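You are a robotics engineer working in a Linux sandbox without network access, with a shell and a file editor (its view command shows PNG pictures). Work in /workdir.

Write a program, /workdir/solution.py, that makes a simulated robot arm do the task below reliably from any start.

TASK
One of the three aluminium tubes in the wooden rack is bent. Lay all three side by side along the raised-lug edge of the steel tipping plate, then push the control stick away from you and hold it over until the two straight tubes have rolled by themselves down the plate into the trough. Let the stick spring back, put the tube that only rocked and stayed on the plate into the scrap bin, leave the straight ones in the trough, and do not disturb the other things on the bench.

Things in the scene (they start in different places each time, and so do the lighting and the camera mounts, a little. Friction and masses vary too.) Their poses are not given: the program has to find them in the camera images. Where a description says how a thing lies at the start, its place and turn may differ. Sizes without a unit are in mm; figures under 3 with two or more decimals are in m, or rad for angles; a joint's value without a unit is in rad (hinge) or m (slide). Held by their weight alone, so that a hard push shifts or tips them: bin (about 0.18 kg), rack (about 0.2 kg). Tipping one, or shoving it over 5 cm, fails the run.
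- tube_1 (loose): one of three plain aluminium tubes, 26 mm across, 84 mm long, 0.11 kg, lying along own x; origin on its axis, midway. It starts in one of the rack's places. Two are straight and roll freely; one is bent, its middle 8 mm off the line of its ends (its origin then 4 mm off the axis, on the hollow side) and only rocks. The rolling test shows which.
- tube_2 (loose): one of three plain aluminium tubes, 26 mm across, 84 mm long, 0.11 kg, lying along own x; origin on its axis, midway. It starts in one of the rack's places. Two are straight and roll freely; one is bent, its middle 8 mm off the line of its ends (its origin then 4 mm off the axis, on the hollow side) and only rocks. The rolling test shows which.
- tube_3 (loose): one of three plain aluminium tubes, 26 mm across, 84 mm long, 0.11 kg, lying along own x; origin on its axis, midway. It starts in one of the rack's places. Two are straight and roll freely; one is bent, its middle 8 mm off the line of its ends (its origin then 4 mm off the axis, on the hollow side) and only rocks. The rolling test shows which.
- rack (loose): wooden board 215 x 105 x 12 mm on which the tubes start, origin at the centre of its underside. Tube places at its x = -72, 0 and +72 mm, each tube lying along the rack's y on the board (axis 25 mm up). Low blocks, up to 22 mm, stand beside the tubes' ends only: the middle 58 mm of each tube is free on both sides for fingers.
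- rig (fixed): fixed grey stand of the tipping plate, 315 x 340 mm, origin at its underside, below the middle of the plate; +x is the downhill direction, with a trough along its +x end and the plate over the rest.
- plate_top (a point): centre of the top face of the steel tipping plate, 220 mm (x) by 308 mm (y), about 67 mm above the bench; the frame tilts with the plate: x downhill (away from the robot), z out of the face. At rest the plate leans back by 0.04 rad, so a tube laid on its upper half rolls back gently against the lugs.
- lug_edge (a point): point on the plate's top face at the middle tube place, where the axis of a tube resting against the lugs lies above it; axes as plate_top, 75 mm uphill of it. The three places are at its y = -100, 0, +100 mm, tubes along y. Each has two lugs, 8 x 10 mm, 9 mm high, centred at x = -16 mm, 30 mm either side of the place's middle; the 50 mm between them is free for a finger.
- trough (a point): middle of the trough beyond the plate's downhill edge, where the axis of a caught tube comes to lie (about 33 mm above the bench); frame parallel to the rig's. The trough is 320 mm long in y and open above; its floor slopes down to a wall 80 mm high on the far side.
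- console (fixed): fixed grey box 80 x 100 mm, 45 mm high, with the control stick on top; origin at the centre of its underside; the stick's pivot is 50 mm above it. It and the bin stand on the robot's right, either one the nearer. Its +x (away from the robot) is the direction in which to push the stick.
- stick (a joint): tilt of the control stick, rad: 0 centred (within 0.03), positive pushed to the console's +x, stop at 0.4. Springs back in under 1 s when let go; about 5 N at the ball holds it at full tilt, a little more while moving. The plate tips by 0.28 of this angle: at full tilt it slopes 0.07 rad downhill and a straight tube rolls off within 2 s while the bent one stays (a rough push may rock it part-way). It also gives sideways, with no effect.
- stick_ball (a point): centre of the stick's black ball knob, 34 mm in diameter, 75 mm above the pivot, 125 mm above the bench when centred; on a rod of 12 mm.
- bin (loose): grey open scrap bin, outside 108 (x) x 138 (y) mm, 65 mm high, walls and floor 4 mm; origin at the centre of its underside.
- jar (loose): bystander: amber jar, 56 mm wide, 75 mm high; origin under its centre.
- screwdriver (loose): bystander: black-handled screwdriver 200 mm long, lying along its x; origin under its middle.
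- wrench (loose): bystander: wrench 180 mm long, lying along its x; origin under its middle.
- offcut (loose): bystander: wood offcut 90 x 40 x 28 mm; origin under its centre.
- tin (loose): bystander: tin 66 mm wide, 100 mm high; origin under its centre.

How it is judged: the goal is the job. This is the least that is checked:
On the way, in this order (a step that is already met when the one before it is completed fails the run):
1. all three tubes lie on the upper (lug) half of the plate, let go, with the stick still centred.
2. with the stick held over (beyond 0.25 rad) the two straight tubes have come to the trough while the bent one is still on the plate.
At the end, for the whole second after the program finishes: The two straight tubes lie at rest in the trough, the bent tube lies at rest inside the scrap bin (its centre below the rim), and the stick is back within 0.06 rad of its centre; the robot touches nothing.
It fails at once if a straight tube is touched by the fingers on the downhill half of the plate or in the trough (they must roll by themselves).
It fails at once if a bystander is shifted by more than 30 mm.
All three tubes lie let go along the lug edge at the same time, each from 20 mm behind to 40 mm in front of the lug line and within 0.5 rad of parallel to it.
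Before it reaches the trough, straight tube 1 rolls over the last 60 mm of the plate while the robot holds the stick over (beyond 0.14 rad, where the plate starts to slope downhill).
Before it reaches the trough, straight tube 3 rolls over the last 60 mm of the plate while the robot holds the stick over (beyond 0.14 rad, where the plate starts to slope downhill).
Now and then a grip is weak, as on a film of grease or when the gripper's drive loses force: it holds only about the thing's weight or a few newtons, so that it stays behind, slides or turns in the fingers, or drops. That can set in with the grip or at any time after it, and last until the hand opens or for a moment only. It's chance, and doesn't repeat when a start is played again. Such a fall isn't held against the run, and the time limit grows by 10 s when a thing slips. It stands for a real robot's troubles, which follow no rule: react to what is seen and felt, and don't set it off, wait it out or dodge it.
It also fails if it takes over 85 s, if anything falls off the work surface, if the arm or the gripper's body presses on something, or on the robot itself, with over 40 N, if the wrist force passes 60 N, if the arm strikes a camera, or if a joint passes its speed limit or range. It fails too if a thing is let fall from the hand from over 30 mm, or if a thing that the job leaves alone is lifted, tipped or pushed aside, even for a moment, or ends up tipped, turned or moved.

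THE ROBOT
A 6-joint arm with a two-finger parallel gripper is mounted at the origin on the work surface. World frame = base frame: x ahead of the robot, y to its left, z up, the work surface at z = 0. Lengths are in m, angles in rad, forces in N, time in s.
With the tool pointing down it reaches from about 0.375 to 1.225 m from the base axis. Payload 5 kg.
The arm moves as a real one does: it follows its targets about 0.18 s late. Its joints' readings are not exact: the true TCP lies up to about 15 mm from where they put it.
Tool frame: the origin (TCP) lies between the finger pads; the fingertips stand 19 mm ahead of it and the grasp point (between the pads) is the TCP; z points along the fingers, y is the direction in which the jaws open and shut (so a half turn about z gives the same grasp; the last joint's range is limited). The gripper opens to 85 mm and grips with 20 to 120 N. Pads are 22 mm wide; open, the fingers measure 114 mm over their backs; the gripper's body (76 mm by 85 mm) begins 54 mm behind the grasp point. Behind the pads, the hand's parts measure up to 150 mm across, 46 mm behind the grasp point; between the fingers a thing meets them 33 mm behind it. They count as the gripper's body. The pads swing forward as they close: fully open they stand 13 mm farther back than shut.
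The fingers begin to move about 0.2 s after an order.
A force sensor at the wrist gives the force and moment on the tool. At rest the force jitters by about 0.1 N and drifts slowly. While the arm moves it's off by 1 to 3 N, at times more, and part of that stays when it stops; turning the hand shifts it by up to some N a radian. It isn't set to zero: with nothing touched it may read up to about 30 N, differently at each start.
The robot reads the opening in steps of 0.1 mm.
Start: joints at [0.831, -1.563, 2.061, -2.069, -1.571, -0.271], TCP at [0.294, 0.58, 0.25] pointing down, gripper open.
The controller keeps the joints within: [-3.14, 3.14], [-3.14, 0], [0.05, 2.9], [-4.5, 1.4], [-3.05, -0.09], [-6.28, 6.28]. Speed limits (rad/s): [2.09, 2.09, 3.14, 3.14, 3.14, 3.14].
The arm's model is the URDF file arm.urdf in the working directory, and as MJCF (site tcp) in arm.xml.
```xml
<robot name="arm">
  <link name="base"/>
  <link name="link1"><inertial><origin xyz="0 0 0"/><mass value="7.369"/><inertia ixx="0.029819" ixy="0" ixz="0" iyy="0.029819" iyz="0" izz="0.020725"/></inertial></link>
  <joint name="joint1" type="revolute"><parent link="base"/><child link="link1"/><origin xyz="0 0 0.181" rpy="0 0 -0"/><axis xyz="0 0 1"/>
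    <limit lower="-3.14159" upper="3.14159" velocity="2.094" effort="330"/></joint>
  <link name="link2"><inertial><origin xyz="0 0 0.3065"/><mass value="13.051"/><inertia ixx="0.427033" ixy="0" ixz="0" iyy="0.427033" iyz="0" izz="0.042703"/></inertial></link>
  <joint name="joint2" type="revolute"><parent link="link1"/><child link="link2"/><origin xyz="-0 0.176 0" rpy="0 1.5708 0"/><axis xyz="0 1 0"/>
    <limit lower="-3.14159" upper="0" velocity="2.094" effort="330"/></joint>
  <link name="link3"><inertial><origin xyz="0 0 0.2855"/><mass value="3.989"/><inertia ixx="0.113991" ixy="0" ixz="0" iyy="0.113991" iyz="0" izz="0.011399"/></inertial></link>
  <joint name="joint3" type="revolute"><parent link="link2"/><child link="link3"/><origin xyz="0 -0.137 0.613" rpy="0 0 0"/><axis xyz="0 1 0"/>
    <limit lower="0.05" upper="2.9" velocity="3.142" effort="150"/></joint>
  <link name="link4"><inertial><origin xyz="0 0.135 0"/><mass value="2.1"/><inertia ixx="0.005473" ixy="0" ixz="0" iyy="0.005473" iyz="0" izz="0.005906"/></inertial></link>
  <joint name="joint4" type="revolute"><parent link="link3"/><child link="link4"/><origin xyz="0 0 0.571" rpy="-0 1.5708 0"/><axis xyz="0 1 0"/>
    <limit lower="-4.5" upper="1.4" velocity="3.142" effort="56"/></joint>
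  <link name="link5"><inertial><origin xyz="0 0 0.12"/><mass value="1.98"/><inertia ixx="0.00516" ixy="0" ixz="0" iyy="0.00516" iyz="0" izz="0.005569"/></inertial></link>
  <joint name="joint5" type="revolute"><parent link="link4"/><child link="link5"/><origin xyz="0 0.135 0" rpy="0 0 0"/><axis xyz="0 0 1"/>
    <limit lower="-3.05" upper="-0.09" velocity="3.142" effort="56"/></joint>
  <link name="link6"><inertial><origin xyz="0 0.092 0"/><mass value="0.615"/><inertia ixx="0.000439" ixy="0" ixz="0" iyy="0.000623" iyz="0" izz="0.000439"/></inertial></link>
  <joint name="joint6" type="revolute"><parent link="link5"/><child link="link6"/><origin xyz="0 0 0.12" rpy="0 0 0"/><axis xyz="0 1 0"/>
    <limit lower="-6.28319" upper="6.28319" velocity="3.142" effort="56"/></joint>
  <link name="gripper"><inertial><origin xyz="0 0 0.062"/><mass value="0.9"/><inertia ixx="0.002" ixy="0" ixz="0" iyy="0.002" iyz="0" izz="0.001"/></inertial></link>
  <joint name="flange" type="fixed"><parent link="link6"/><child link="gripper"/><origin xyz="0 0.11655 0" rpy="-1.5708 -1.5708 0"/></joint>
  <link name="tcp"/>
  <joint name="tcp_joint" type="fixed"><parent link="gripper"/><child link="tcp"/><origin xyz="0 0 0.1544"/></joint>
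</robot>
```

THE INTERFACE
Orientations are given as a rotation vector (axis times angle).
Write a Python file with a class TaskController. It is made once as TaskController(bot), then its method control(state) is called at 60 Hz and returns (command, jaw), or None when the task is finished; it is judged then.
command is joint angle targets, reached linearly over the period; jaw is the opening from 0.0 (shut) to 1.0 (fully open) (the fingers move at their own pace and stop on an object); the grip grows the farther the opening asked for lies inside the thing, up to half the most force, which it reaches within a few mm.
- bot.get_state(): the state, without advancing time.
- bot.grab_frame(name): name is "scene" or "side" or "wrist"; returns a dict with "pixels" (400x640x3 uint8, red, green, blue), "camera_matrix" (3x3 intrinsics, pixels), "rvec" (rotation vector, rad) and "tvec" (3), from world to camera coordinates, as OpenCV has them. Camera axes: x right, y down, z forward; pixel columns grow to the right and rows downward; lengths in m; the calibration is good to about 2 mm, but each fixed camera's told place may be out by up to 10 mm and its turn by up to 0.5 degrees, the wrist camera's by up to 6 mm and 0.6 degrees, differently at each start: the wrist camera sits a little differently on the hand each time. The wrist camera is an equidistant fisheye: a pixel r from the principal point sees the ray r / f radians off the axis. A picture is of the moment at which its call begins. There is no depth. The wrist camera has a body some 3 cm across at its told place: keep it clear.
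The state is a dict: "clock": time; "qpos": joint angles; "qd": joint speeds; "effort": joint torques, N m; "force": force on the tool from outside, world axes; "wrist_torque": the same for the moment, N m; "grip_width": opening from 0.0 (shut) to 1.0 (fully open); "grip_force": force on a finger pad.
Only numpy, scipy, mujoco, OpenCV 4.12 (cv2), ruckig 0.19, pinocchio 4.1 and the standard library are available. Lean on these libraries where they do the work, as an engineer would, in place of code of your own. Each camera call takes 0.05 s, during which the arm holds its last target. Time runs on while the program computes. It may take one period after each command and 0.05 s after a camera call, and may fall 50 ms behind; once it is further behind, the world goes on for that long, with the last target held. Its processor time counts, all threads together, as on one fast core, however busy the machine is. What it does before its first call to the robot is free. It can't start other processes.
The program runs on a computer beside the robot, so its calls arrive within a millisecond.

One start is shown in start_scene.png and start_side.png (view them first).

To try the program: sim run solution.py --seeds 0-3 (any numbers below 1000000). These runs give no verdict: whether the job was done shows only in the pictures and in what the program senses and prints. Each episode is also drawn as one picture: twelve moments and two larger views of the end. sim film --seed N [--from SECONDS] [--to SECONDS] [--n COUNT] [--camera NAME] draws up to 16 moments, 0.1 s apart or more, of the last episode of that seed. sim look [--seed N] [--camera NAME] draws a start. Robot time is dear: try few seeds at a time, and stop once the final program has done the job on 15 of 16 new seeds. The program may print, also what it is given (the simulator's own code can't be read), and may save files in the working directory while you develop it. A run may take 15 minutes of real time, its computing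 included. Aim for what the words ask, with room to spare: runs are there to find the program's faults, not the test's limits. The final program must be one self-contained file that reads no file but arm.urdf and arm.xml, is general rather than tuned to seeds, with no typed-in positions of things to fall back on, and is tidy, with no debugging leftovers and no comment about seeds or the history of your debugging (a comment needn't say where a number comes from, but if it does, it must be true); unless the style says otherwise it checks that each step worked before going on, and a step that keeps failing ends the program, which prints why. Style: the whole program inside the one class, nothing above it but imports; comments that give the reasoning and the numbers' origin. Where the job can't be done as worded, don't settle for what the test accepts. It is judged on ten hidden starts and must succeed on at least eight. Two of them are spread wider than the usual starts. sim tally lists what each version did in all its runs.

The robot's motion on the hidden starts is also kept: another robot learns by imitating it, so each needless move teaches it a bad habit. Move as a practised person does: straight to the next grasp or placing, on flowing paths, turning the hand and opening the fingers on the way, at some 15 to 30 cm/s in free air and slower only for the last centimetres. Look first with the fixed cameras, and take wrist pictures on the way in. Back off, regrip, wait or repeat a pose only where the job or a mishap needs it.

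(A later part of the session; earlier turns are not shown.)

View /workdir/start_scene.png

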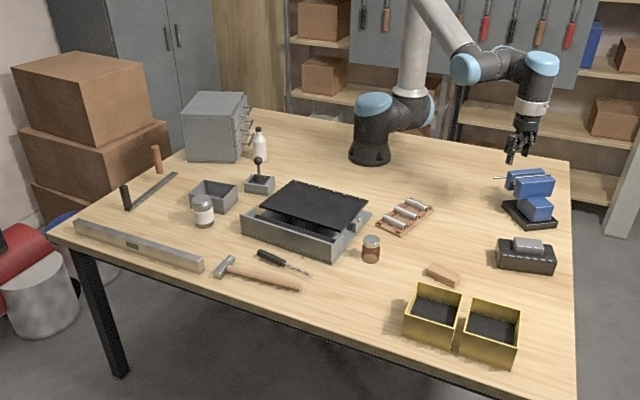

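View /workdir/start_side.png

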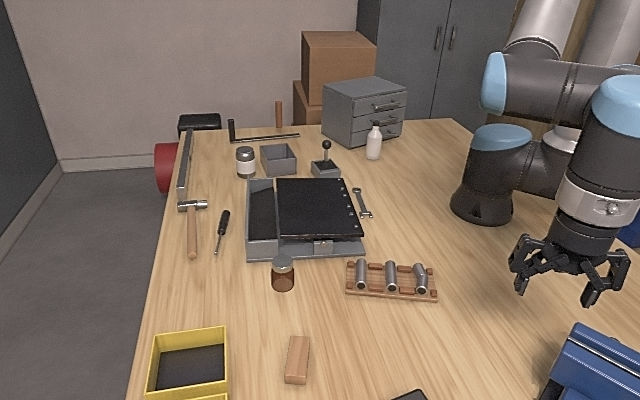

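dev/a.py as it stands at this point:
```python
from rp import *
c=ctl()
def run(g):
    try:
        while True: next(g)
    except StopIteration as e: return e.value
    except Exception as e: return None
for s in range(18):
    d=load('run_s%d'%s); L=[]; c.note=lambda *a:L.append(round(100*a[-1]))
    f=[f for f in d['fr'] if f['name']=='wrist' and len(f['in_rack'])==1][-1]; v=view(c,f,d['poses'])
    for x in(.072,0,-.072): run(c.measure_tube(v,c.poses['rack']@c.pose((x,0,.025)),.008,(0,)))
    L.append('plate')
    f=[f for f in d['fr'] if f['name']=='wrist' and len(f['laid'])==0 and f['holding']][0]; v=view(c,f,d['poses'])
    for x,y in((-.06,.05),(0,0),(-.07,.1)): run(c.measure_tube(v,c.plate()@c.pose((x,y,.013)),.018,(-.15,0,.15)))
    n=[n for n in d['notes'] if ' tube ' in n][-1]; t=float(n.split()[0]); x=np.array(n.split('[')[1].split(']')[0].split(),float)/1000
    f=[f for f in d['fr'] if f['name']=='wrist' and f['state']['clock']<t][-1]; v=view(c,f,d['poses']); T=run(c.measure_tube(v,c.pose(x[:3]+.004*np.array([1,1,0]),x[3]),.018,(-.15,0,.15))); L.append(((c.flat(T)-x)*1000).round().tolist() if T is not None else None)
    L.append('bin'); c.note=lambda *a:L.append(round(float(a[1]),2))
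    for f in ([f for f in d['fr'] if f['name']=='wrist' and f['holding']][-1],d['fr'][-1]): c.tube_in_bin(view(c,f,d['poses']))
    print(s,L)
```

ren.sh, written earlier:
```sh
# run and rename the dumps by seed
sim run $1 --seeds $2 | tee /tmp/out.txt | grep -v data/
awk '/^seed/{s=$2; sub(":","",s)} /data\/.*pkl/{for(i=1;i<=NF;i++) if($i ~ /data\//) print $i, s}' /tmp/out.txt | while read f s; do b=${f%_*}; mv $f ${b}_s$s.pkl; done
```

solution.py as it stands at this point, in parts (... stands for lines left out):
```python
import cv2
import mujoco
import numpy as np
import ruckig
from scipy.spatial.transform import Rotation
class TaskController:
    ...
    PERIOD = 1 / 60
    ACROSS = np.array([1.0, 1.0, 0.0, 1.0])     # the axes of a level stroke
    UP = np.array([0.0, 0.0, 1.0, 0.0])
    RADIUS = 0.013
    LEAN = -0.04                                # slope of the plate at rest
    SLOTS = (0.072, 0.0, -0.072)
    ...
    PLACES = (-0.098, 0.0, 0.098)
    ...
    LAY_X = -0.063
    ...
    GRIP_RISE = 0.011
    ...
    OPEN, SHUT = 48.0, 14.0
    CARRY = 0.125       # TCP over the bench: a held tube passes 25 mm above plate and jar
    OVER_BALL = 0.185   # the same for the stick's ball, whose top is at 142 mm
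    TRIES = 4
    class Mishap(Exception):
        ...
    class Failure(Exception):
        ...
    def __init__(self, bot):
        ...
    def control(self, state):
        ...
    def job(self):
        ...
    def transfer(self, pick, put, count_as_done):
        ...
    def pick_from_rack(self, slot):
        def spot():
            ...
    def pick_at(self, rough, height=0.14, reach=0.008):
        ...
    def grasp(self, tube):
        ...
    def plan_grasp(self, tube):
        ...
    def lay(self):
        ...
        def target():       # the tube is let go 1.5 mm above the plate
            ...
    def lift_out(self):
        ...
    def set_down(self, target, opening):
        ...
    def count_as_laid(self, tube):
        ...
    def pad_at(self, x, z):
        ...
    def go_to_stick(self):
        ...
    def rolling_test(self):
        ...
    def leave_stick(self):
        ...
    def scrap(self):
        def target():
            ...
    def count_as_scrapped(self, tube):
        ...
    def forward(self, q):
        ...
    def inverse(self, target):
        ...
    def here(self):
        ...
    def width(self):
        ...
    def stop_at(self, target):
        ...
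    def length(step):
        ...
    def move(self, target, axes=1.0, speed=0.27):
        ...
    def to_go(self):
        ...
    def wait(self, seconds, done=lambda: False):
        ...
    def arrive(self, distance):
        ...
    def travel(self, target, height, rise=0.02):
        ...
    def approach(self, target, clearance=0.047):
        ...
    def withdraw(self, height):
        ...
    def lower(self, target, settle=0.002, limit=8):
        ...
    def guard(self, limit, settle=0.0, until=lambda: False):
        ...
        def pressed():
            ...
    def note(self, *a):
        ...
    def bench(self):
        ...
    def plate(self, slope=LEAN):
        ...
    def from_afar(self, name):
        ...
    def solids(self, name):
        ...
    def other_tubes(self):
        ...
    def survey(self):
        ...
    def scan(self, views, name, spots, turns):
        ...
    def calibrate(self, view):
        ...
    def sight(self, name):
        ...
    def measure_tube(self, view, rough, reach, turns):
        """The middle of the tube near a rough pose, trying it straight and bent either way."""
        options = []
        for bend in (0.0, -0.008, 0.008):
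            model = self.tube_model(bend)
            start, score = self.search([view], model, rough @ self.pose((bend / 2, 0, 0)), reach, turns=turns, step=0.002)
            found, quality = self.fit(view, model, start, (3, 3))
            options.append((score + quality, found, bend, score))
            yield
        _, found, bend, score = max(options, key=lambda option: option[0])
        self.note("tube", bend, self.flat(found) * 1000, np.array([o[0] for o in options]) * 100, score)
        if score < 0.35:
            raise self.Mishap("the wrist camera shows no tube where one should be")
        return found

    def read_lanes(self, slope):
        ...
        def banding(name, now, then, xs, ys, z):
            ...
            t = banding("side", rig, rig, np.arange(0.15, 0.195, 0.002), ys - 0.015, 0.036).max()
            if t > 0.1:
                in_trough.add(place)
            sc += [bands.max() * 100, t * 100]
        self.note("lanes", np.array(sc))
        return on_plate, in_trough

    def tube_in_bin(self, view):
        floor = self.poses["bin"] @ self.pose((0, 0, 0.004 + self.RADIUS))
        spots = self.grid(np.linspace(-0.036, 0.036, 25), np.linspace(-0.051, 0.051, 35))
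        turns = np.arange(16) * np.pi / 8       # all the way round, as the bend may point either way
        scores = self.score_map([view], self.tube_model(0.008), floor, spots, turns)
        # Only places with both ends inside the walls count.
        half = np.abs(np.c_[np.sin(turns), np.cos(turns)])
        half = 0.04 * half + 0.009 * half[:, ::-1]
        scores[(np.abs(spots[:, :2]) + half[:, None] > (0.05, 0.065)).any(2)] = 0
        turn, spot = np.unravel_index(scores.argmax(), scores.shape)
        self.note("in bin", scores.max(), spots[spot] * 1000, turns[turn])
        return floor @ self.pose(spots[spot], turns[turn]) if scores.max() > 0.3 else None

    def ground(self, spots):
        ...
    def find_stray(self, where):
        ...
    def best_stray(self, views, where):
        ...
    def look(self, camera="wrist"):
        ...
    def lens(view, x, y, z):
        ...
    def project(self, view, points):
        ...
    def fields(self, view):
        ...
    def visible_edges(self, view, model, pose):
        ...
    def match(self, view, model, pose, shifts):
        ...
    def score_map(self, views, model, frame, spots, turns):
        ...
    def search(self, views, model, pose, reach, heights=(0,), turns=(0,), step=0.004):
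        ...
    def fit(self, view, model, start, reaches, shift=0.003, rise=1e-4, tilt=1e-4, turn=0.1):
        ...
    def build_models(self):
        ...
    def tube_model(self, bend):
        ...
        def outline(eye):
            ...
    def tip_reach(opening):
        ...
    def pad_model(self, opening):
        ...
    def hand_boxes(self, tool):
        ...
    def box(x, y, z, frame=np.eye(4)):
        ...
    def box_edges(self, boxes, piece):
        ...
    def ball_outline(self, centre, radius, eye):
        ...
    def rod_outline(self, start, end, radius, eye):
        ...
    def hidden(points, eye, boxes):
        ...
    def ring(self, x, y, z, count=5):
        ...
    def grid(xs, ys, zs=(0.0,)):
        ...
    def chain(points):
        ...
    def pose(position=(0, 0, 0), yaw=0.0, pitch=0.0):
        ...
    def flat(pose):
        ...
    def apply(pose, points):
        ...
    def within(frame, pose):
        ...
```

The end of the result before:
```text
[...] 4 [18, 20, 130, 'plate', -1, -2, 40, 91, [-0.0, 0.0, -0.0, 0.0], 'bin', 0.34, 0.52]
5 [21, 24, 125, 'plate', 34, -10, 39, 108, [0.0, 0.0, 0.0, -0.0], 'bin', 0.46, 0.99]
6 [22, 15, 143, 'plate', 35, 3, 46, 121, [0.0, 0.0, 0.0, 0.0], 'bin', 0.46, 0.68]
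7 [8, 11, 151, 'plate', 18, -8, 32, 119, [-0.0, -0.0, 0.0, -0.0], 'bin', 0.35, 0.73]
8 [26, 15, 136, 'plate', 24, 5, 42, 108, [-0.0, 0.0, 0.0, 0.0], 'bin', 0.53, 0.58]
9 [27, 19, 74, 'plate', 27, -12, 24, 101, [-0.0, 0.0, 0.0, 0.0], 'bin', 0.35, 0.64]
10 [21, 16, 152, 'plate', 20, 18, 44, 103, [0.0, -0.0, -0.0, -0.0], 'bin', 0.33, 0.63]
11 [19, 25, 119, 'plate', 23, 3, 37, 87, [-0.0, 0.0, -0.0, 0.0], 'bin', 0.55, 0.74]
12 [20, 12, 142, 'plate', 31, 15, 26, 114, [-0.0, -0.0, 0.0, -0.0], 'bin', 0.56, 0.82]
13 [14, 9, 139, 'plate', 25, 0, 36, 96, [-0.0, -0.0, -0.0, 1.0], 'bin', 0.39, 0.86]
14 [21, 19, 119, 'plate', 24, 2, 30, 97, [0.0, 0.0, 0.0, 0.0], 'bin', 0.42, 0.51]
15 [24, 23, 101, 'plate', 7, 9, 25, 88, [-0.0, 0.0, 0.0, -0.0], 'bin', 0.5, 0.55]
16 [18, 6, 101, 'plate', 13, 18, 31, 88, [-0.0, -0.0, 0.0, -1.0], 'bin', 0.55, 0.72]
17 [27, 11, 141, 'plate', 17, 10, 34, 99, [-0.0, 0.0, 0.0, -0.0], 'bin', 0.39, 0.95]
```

```bash
cd /workdir; python - <<'E'
s=open('solution.py').read()
def rep(a,b,n=1):
    global s
    assert s.count(a)>=1,a
    s=s.replace(a,b)
rep("if score < 0.35:","if score < 0.48:")
rep('''    def tube_in_bin(self, view):
''','''    def tube_in_bin(self, view):
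        """The bent tube's pose in the bin, or None.  The bin's own edges are blanked out first."""
        view = dict(view, fields=self.fields(view).copy())
        own = self.project(view, self.visible_edges(view, self.models["bin"], self.poses["bin"])) / 2
        cv2.polylines(view["fields"], own.round().astype(np.int32), False, (0, 0, 1), 5)
        view["fields"][..., 2] = 0
''')
open('solution.py','w').write(s)
E
OMP_NUM_THREADS=1 python dev/a.py | sed 's/.*bin//' | tr '\n' ' '
cat > dev/drop.py <<'E'

class TaskController(TaskController):
    def control(s,st):
        if not hasattr(s,'rng'):
            s.rng=np.random.default_rng(int(abs(st['force'][0])*1e6)+SALT); s.k=0; s.was=False; s.t0=-9; s.plan={int(k):s.rng.uniform(.3,2.1) for k in s.rng.choice(4,2,replace=False)+[0,0]}; print('plan',s.plan)
        r=super().control(st)
        if s.holding and not s.was:
            if s.k in s.plan: s.t0=st['clock']+s.plan[s.k]
            s.k+=1
        s.was=s.holding
        if r is not None and s.holding and 0<=st['clock']-s.t0<.1: return r[0],29/85
        return r
E
cat > dev/god.sh <<'E'
(cat solution.py dev/tail.py dev/drop.py; echo SALT=$2) | sed 's/data\/run_/data\/dr_/' > dev/dbgd.py; bash dev/ren.sh dev/dbgd.py $1
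for s in $(echo $1 | tr , ' '); do echo -- $s; python -c "
import pickle
print('\n'.join(n for n in pickle.load(open('data/dr_s$s.pkl','rb'))['notes'] if any(k in n for k in('stray','tube','contact','in bin'))))"; done
E
bash dev/god.sh 15,16,11,9 0
```

```text
', 0.19, 0.55] ', 0.13, 0.33] ', 0.19, 0.52] ', 0.23, 0.55] ', 0.21, 0.27] ', 0.35, 0.41] ', 0.18, 0.34] ', 0.13, 0.41] ', 0.2, 0.47] ', 0.19, 0.29] ', 0.19, 0.42] ', 0.3, 0.42] ', 0.21, 0.62] ', 0.15, 0.39] ', 0.18, 0.24] ', 0.26, 0.31] ', 0.24, 0.43] ', 0.14, 0.58] seed 15: ran (47.08 s, 2.12 s of it while the program computed)
  peaks (forces smoothed over 0.04 s; joint_speed as a share of its limit): {'wrist_N': 9.14, 'joint_speed': 0.31}
  printed:
    plan {1: 1.7223546324243948, 0: 0.7541684487349801}
    5.3 s: the tube slipped from the fingers.
    11.8 s: the tube slipped from the fingers.
    44.5 s: the tube is not to be seen in the bin.
    Done: the straight tubes rolled into the trough and the bent one is in the bin.
seed 16: ran (44.73 s, 1.77 s of it while the program computed)
  peaks (forces smoothed over 0.04 s; joint_speed as a share of its limit): {'wrist_N': 15.21, 'joint_speed': 0.33}
  printed:
    plan {1: 1.7788735091825254, 3: 1.6617837753592664}
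    4.4 s: the tube slipped from the fingers.
    10.4 s: the tube slipped from the fingers.
    21.6 s: the tube slipped from the fingers.
    Done: the straight tubes rolled into the trough and the bent one is in the bin.
seed 11: stopped at 23.98 s: the force at the wrist passed 60 N (23.98 s, 1.11 s of it while the program computed)
  peaks (forces smoothed over 0.04 s; joint_speed as a share of its limit): {'wrist_N': 66.67, 'joint_speed': 0.31}
  printed:
    plan {3: 0.42027711037395254, 2: 1.3038937190281048}
    19.4 s: the tube slipped from the fingers.
    23.9 s: the tube slipped from the fingers.
seed 9: ran (44.73 s, 2.67 s of it while the program computed)
  peaks (forces smoothed over 0.04 s; joint_speed as a share of its limit): {'wrist_N': 20.72, 'joint_speed': 0.41}
  printed:
    plan {2: 1.2819727395394998, 1: 2.0422685871264235}
    13.6 s: the tube slipped from the fingers.
    20.5 s: the tube slipped from the fingers.
    41.0 s: the tube is not to be seen in the bin.
    Done: the straight tubes rolled into the trough and the bent one is in the bin.
seed 9 drawn, picture: /workdir/pics/film_47_9.png
seed 11 drawn, picture: /workdir/pics/film_47_11.png
seed 15 drawn, picture: /workdir/pics/film_47_15.png
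seed 16 drawn, picture: /workdir/pics/film_47_16.png
4 run
-- 15
2.90 tube -0.008 [ 497.2  240.4   29.4 -199.3] [100.9 145.   81.9] 1.037
6.67 stray [ 485.6  190.8   29.4 -261.8] 0.55 0.77 0.0
6.67 stray [478.9 183.5  17.4 130. ] 0.344 0.4 0.0
6.67 stray [423.3 255.7  29.4 131.8] 0.327 0.587 0.0
6.67 stray [ 529.9  252.5   29.4 -130. ] 0.311 0.224 0.0
7.02 stray [ 488.9  189.5   29.4 -130. ] 0.584 0.683 0.0
7.02 stray [463.9 161.5  17.4  -0. ] 0.352 0.34 0.0
7.02 stray [ 491.8  215.9   29.4 -261.8] 0.313 0.354 0.0
7.02 stray [ 532.9  255.5   29.4 -130. ] 0.284 0.218 0.0
8.18 tube -0.008 [ 483.3  189.6   29.4 -102.5] [121.8 128.1  97.8] 0.972
12.92 stray [ 469.3 -104.7   81.8   -0. ] 0.69 0.644 0.0
12.92 stray [ 355.3 -157.7   17.5   -0. ] 0.469 0.44 0.014
12.92 stray [ 462.3 -124.7   81.7  130. ] 0.386 0.357 0.0
12.92 stray [ 447.3 -194.7   27.5   -0. ] 0.282 0.136 0.0
13.48 stray [ 466.3 -104.7   81.8   -0. ] 0.713 0.647 0.0
13.48 stray [ 358.3 -159.7   17.5   -0. ] 0.512 0.448 0.0
13.48 stray [ 462.3 -124.7   81.7  130. ] 0.345 0.37 0.0
13.48 stray [ 437.3 -243.7   17.5  130. ] 0.273 0.162 0.0
14.43 tube -0.008 [ 460.4 -103.7   81.8  -15.6] [ 80.9 118.9  56.6] 0.671
19.74 tube 0.0 [ 428.7  263.    29.6 -191.9] [138.2 129.9 117.9] 1.065
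26.02 tube 0.0 [ 357.2  276.5   29.6 -194.6] [140.9 124.2 108.9] 1.111
38.79 tube -0.008 [ 467.2 -120.2   81.8 -271.1] [ 93.1 121.   80.8] 0.794
44.46 in bin 0.299 [-9.  0.  0.] 1.963
45.11 stray [ 103.2 -488.2   22.5 -917.2] 0.298 0.257 0.003
45.11 stray [ 124.1 -471.8   27.5 -917.2] 0.212 0.241 0.011
45.11 stray [  137.4  -481.9    27.5 -1177.2] 0.169 0.232 0.0
45.11 stray [ 590.1 -171.4   86.8  785.4] 0.157 0.111 0.0
45.11 in bin 0.3 [6. 6. 0.] 1.571
45.43 stray [ 102.3 -484.2   22.5 -915.4] 0.319 0.274 0.0
45.43 stray [ 124.1 -471.8   37.5 -917.2] 0.19 0.257 0.011
45.43 stray [431.9 -81.9  80.3 261.8] 0.172 0.103 0.0
45.43 stray [ 337.9 -104.6   17.5  523.6] 0.157 0.126 0.036
45.43 in bin 0.326 [6. 6. 0.] 1.571
-- 16
2.58 tube 0.0 [ 491.   224.1   30.1 -140. ] [160.9 128.8 136.2] 1.176
5.47 stray [ 492.   225.    35.1 -130. ] 0.895 1.048 0.0
5.47 stray [491.8 202.3  35.1 131.8] 0.369 0.456 0.0
5.47 stray [414.9 247.4  35.1 261.8] 0.353 0.572 0.0
5.47 stray [460.6 247.   56.1 653.6] 0.342 0.305 0.0
5.82 stray [ 492.   225.    35.1 -130. ] 0.9 1.059 0.0
5.82 stray [488.9 201.5  30.1 131.8] 0.367 0.451 0.0
5.82 stray [415.7 244.5  35.1 261.8] 0.341 0.575 0.0
5.82 stray [479.6 244.1  35.1 393.6] 0.341 0.291 0.0
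6.42 tube 0.0 [ 492.6  225.1   35.1 -151.2] [172.9 133.2 135.9] 1.33
11.38 stray [ 421.5 -116.1   83.7 -131.8] 0.688 0.7 0.0
11.38 stray [ 318.1 -165.5   19.9   -0. ] 0.401 0.305 0.0
11.38 stray [ 413.1 -132.5   83.4   -0. ] 0.309 0.335 0.0
11.38 stray [ 574.9 -175.    94.6  393.6] 0.3 0.127 0.0
11.84 stray [ 420.7 -119.    83.7 -131.8] 0.685 0.701 0.0
11.84 stray [ 318.1 -165.5   19.9   -0. ] 0.404 0.305 0.0
11.84 stray [ 413.1 -132.5   83.4   -0. ] 0.317 0.36 0.0
11.84 stray [ 570.8 -173.9   94.6  523.6] 0.292 0.146 0.0
12.78 tube 0.0 [ 423.7 -117.5   83.7  -40.8] [95.4 77.8 83.8] 0.604
18.07 tube -0.008 [ 415.6  240.5   31.9 -142.9] [138.8 164.  111.5] 1.26
22.67 stray [ 437.6  -35.1   84.1 -131.8] 0.6 0.586 0.0
22.67 stray [351.4 -70.8  29.9 130. ] 0.449 0.43 0.012
22.67 stray [ 323.4 -179.8   24.9   -0. ] 0.425 0.307 0.01
22.67 stray [417.4 -78.8  83.9 130. ] 0.359 0.343 0.0
23.07 stray [ 437.6  -35.1   84.1 -131.8] 0.636 0.615 0.0
23.07 stray [ 340.4  -71.8   19.9 -130. ] 0.445 0.36 0.0
23.07 stray [ 326.4 -179.8   24.9  130. ] 0.429 0.31 0.01
23.07 stray [423.4 -78.8  83.9 130. ] 0.376 0.334 0.0
25.04 tube 0.0 [ 348.3  250.7   32.2 -138.2] [161.5 126.7 135.8] 1.21
37.64 tube -0.008 [430.9 -34.5  84.1 -87.6] [ 88.5 122.5  64.6] 0.692
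43.38 in bin 0.476 [6. 3. 0.] 1.571
-- 11
2.96 tube 0.0 [542.8 249.4  27.3 -93.5] [176.2 130.2 139.1] 1.266
9.91 tube -0.008 [464.7 257.   29.1 -83.1] [146.7 184.8 123.2] 1.286
16.21 tube 0.0 [396.6 266.1  29.2 -87. ] [159.9 116.4 131.4] 1.101
20.41 stray [ 450.7   53.3   85.6 -131.8] 0.598 0.607 0.0
20.41 stray [462.5 -51.1  82.   -0. ] 0.502 0.542 0.0
20.41 stray [ 361.5 -189.1   22.  -130. ] 0.494 0.396 0.009
20.41 stray [ 413.3 -157.2   80.2 -261.8] 0.433 0.289 0.0
20.93 stray [ 450.7   53.3   85.6 -131.8] 0.571 0.596 0.0
20.93 stray [465.5 -48.1  82.  130. ] 0.468 0.458 0.0
20.93 stray [ 413.3 -157.2   80.2 -261.8] 0.459 0.312 0.0
20.93 stray [367.5 -87.1  17.   -0. ] 0.441 0.324 0.0
21.73 tube 0.0 [451.2  53.   85.6 -90.6] [116.6  90.3 102.8] 0.658
-- 9
2.03 tube 0.0 [500.5 442.2  31.4 386.3] [146.4 141.7 114.4] 0.958
9.65 tube -0.008 [428.5 417.3  30.5 370.3] [114.3 136.6 104.2] 0.985
14.63 stray [452.3  38.9  82.9  -0. ] 0.6 0.585 0.0
14.63 stray [447.    9.2  87.3 131.8] 0.379 0.346 0.0
14.63 stray [340.3 -98.1  18.4 131.8] 0.335 0.242 0.0
14.63 stray [350.3  -3.1  23.4  -0. ] 0.316 0.288 0.0
15.11 stray [449.3  38.9  82.9  -0. ] 0.621 0.607 0.0
15.11 stray [447.6  18.7  87.3 131.8] 0.414 0.406 0.0
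15.11 stray [ 3.503e+02 -1.000e-01  2.340e+01 -0.000e+00] 0.342 0.304 0.0
15.11 stray [346.7 -94.1  23.4 131.8] 0.328 0.235 0.0
17.30 tube 0.0 [366.6 389.9  30.6 362.8] [110.3  99.3 109. ] 0.79
21.57 stray [438.2 167.1  87.5  -0. ] 0.653 0.641 0.0
21.57 stray [324.  126.2  18.4 261.8] 0.437 0.301 0.0
21.57 stray [355.8  -0.8  23.4 131.8] 0.343 0.225 0.0
21.57 stray [340.2 -84.9  18.4  -0. ] 0.338 0.225 0.0
22.02 stray [438.2 167.1  87.5  -0. ] 0.618 0.638 0.0
22.02 stray [323.2 129.1  18.4 261.8] 0.464 0.328 0.0
22.02 stray [355.8  -0.8  28.4 131.8] 0.369 0.26 0.0
22.02 stray [ 345.3  -87.7   23.4 -391.8] 0.356 0.255 0.0
22.83 tube 0.0 [435.9 167.   87.5 130.3] [96.3 78.3 77.8] 0.627
25.88 contact [446.2 138.   99.3  51.3] [-0.  -0.  -3.9 -0. ] [-4.   0.9 14.7]
34.78 tube -0.008 [442.4  38.2  82.5  56.2] [108.9 174.3  78.7] 1.004
41.05 in bin 0.28 [-3. -3.  0.] 4.712
41.70 stray [  138.3  -605.     18.4 -1047.2] 0.28 0.173 0.0
41.70 stray [  137.6  -538.7    23.4 -1439. ] 0.207 0.155 0.0
41.70 stray [427.6 -95.8  96.3 131.8] 0.185 0.256 0.0
41.70 stray [ 113.9 -516.5   23.4  915.4] 0.145 0.149 0.0
41.70 in bin 0.32 [-3.  3.  0.] 1.571
42.11 stray [ 113.9 -601.7   23.4 -915.4] 0.249 0.171 0.0
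42.11 stray [  150.5  -595.     18.4 -1047.2] 0.24 0.149 0.0
42.11 stray [420.9 -95.6  91.3 393.6] 0.2 0.19 0.0
42.11 stray [  116.1  -550.5    18.4 -1440.8] 0.17 0.186 0.022
42.11 in bin 0.361 [6. 3. 0.] 1.571
42.72 stray [ 120.3 -612.3   18.4 -785.4] 0.272 0.169 0.0
42.72 stray [ 156.8 -587.9   44.4 -917.2] 0.229 0.153 0.0
42.72 stray [420.9 -95.6  91.3 393.6] 0.196 0.188 0.0
42.72 stray [ 176.3 -552.1   23.4 -915.4] 0.174 0.144 0.0
42.72 in bin 0.368 [6. 3. 0.] 1.571
```

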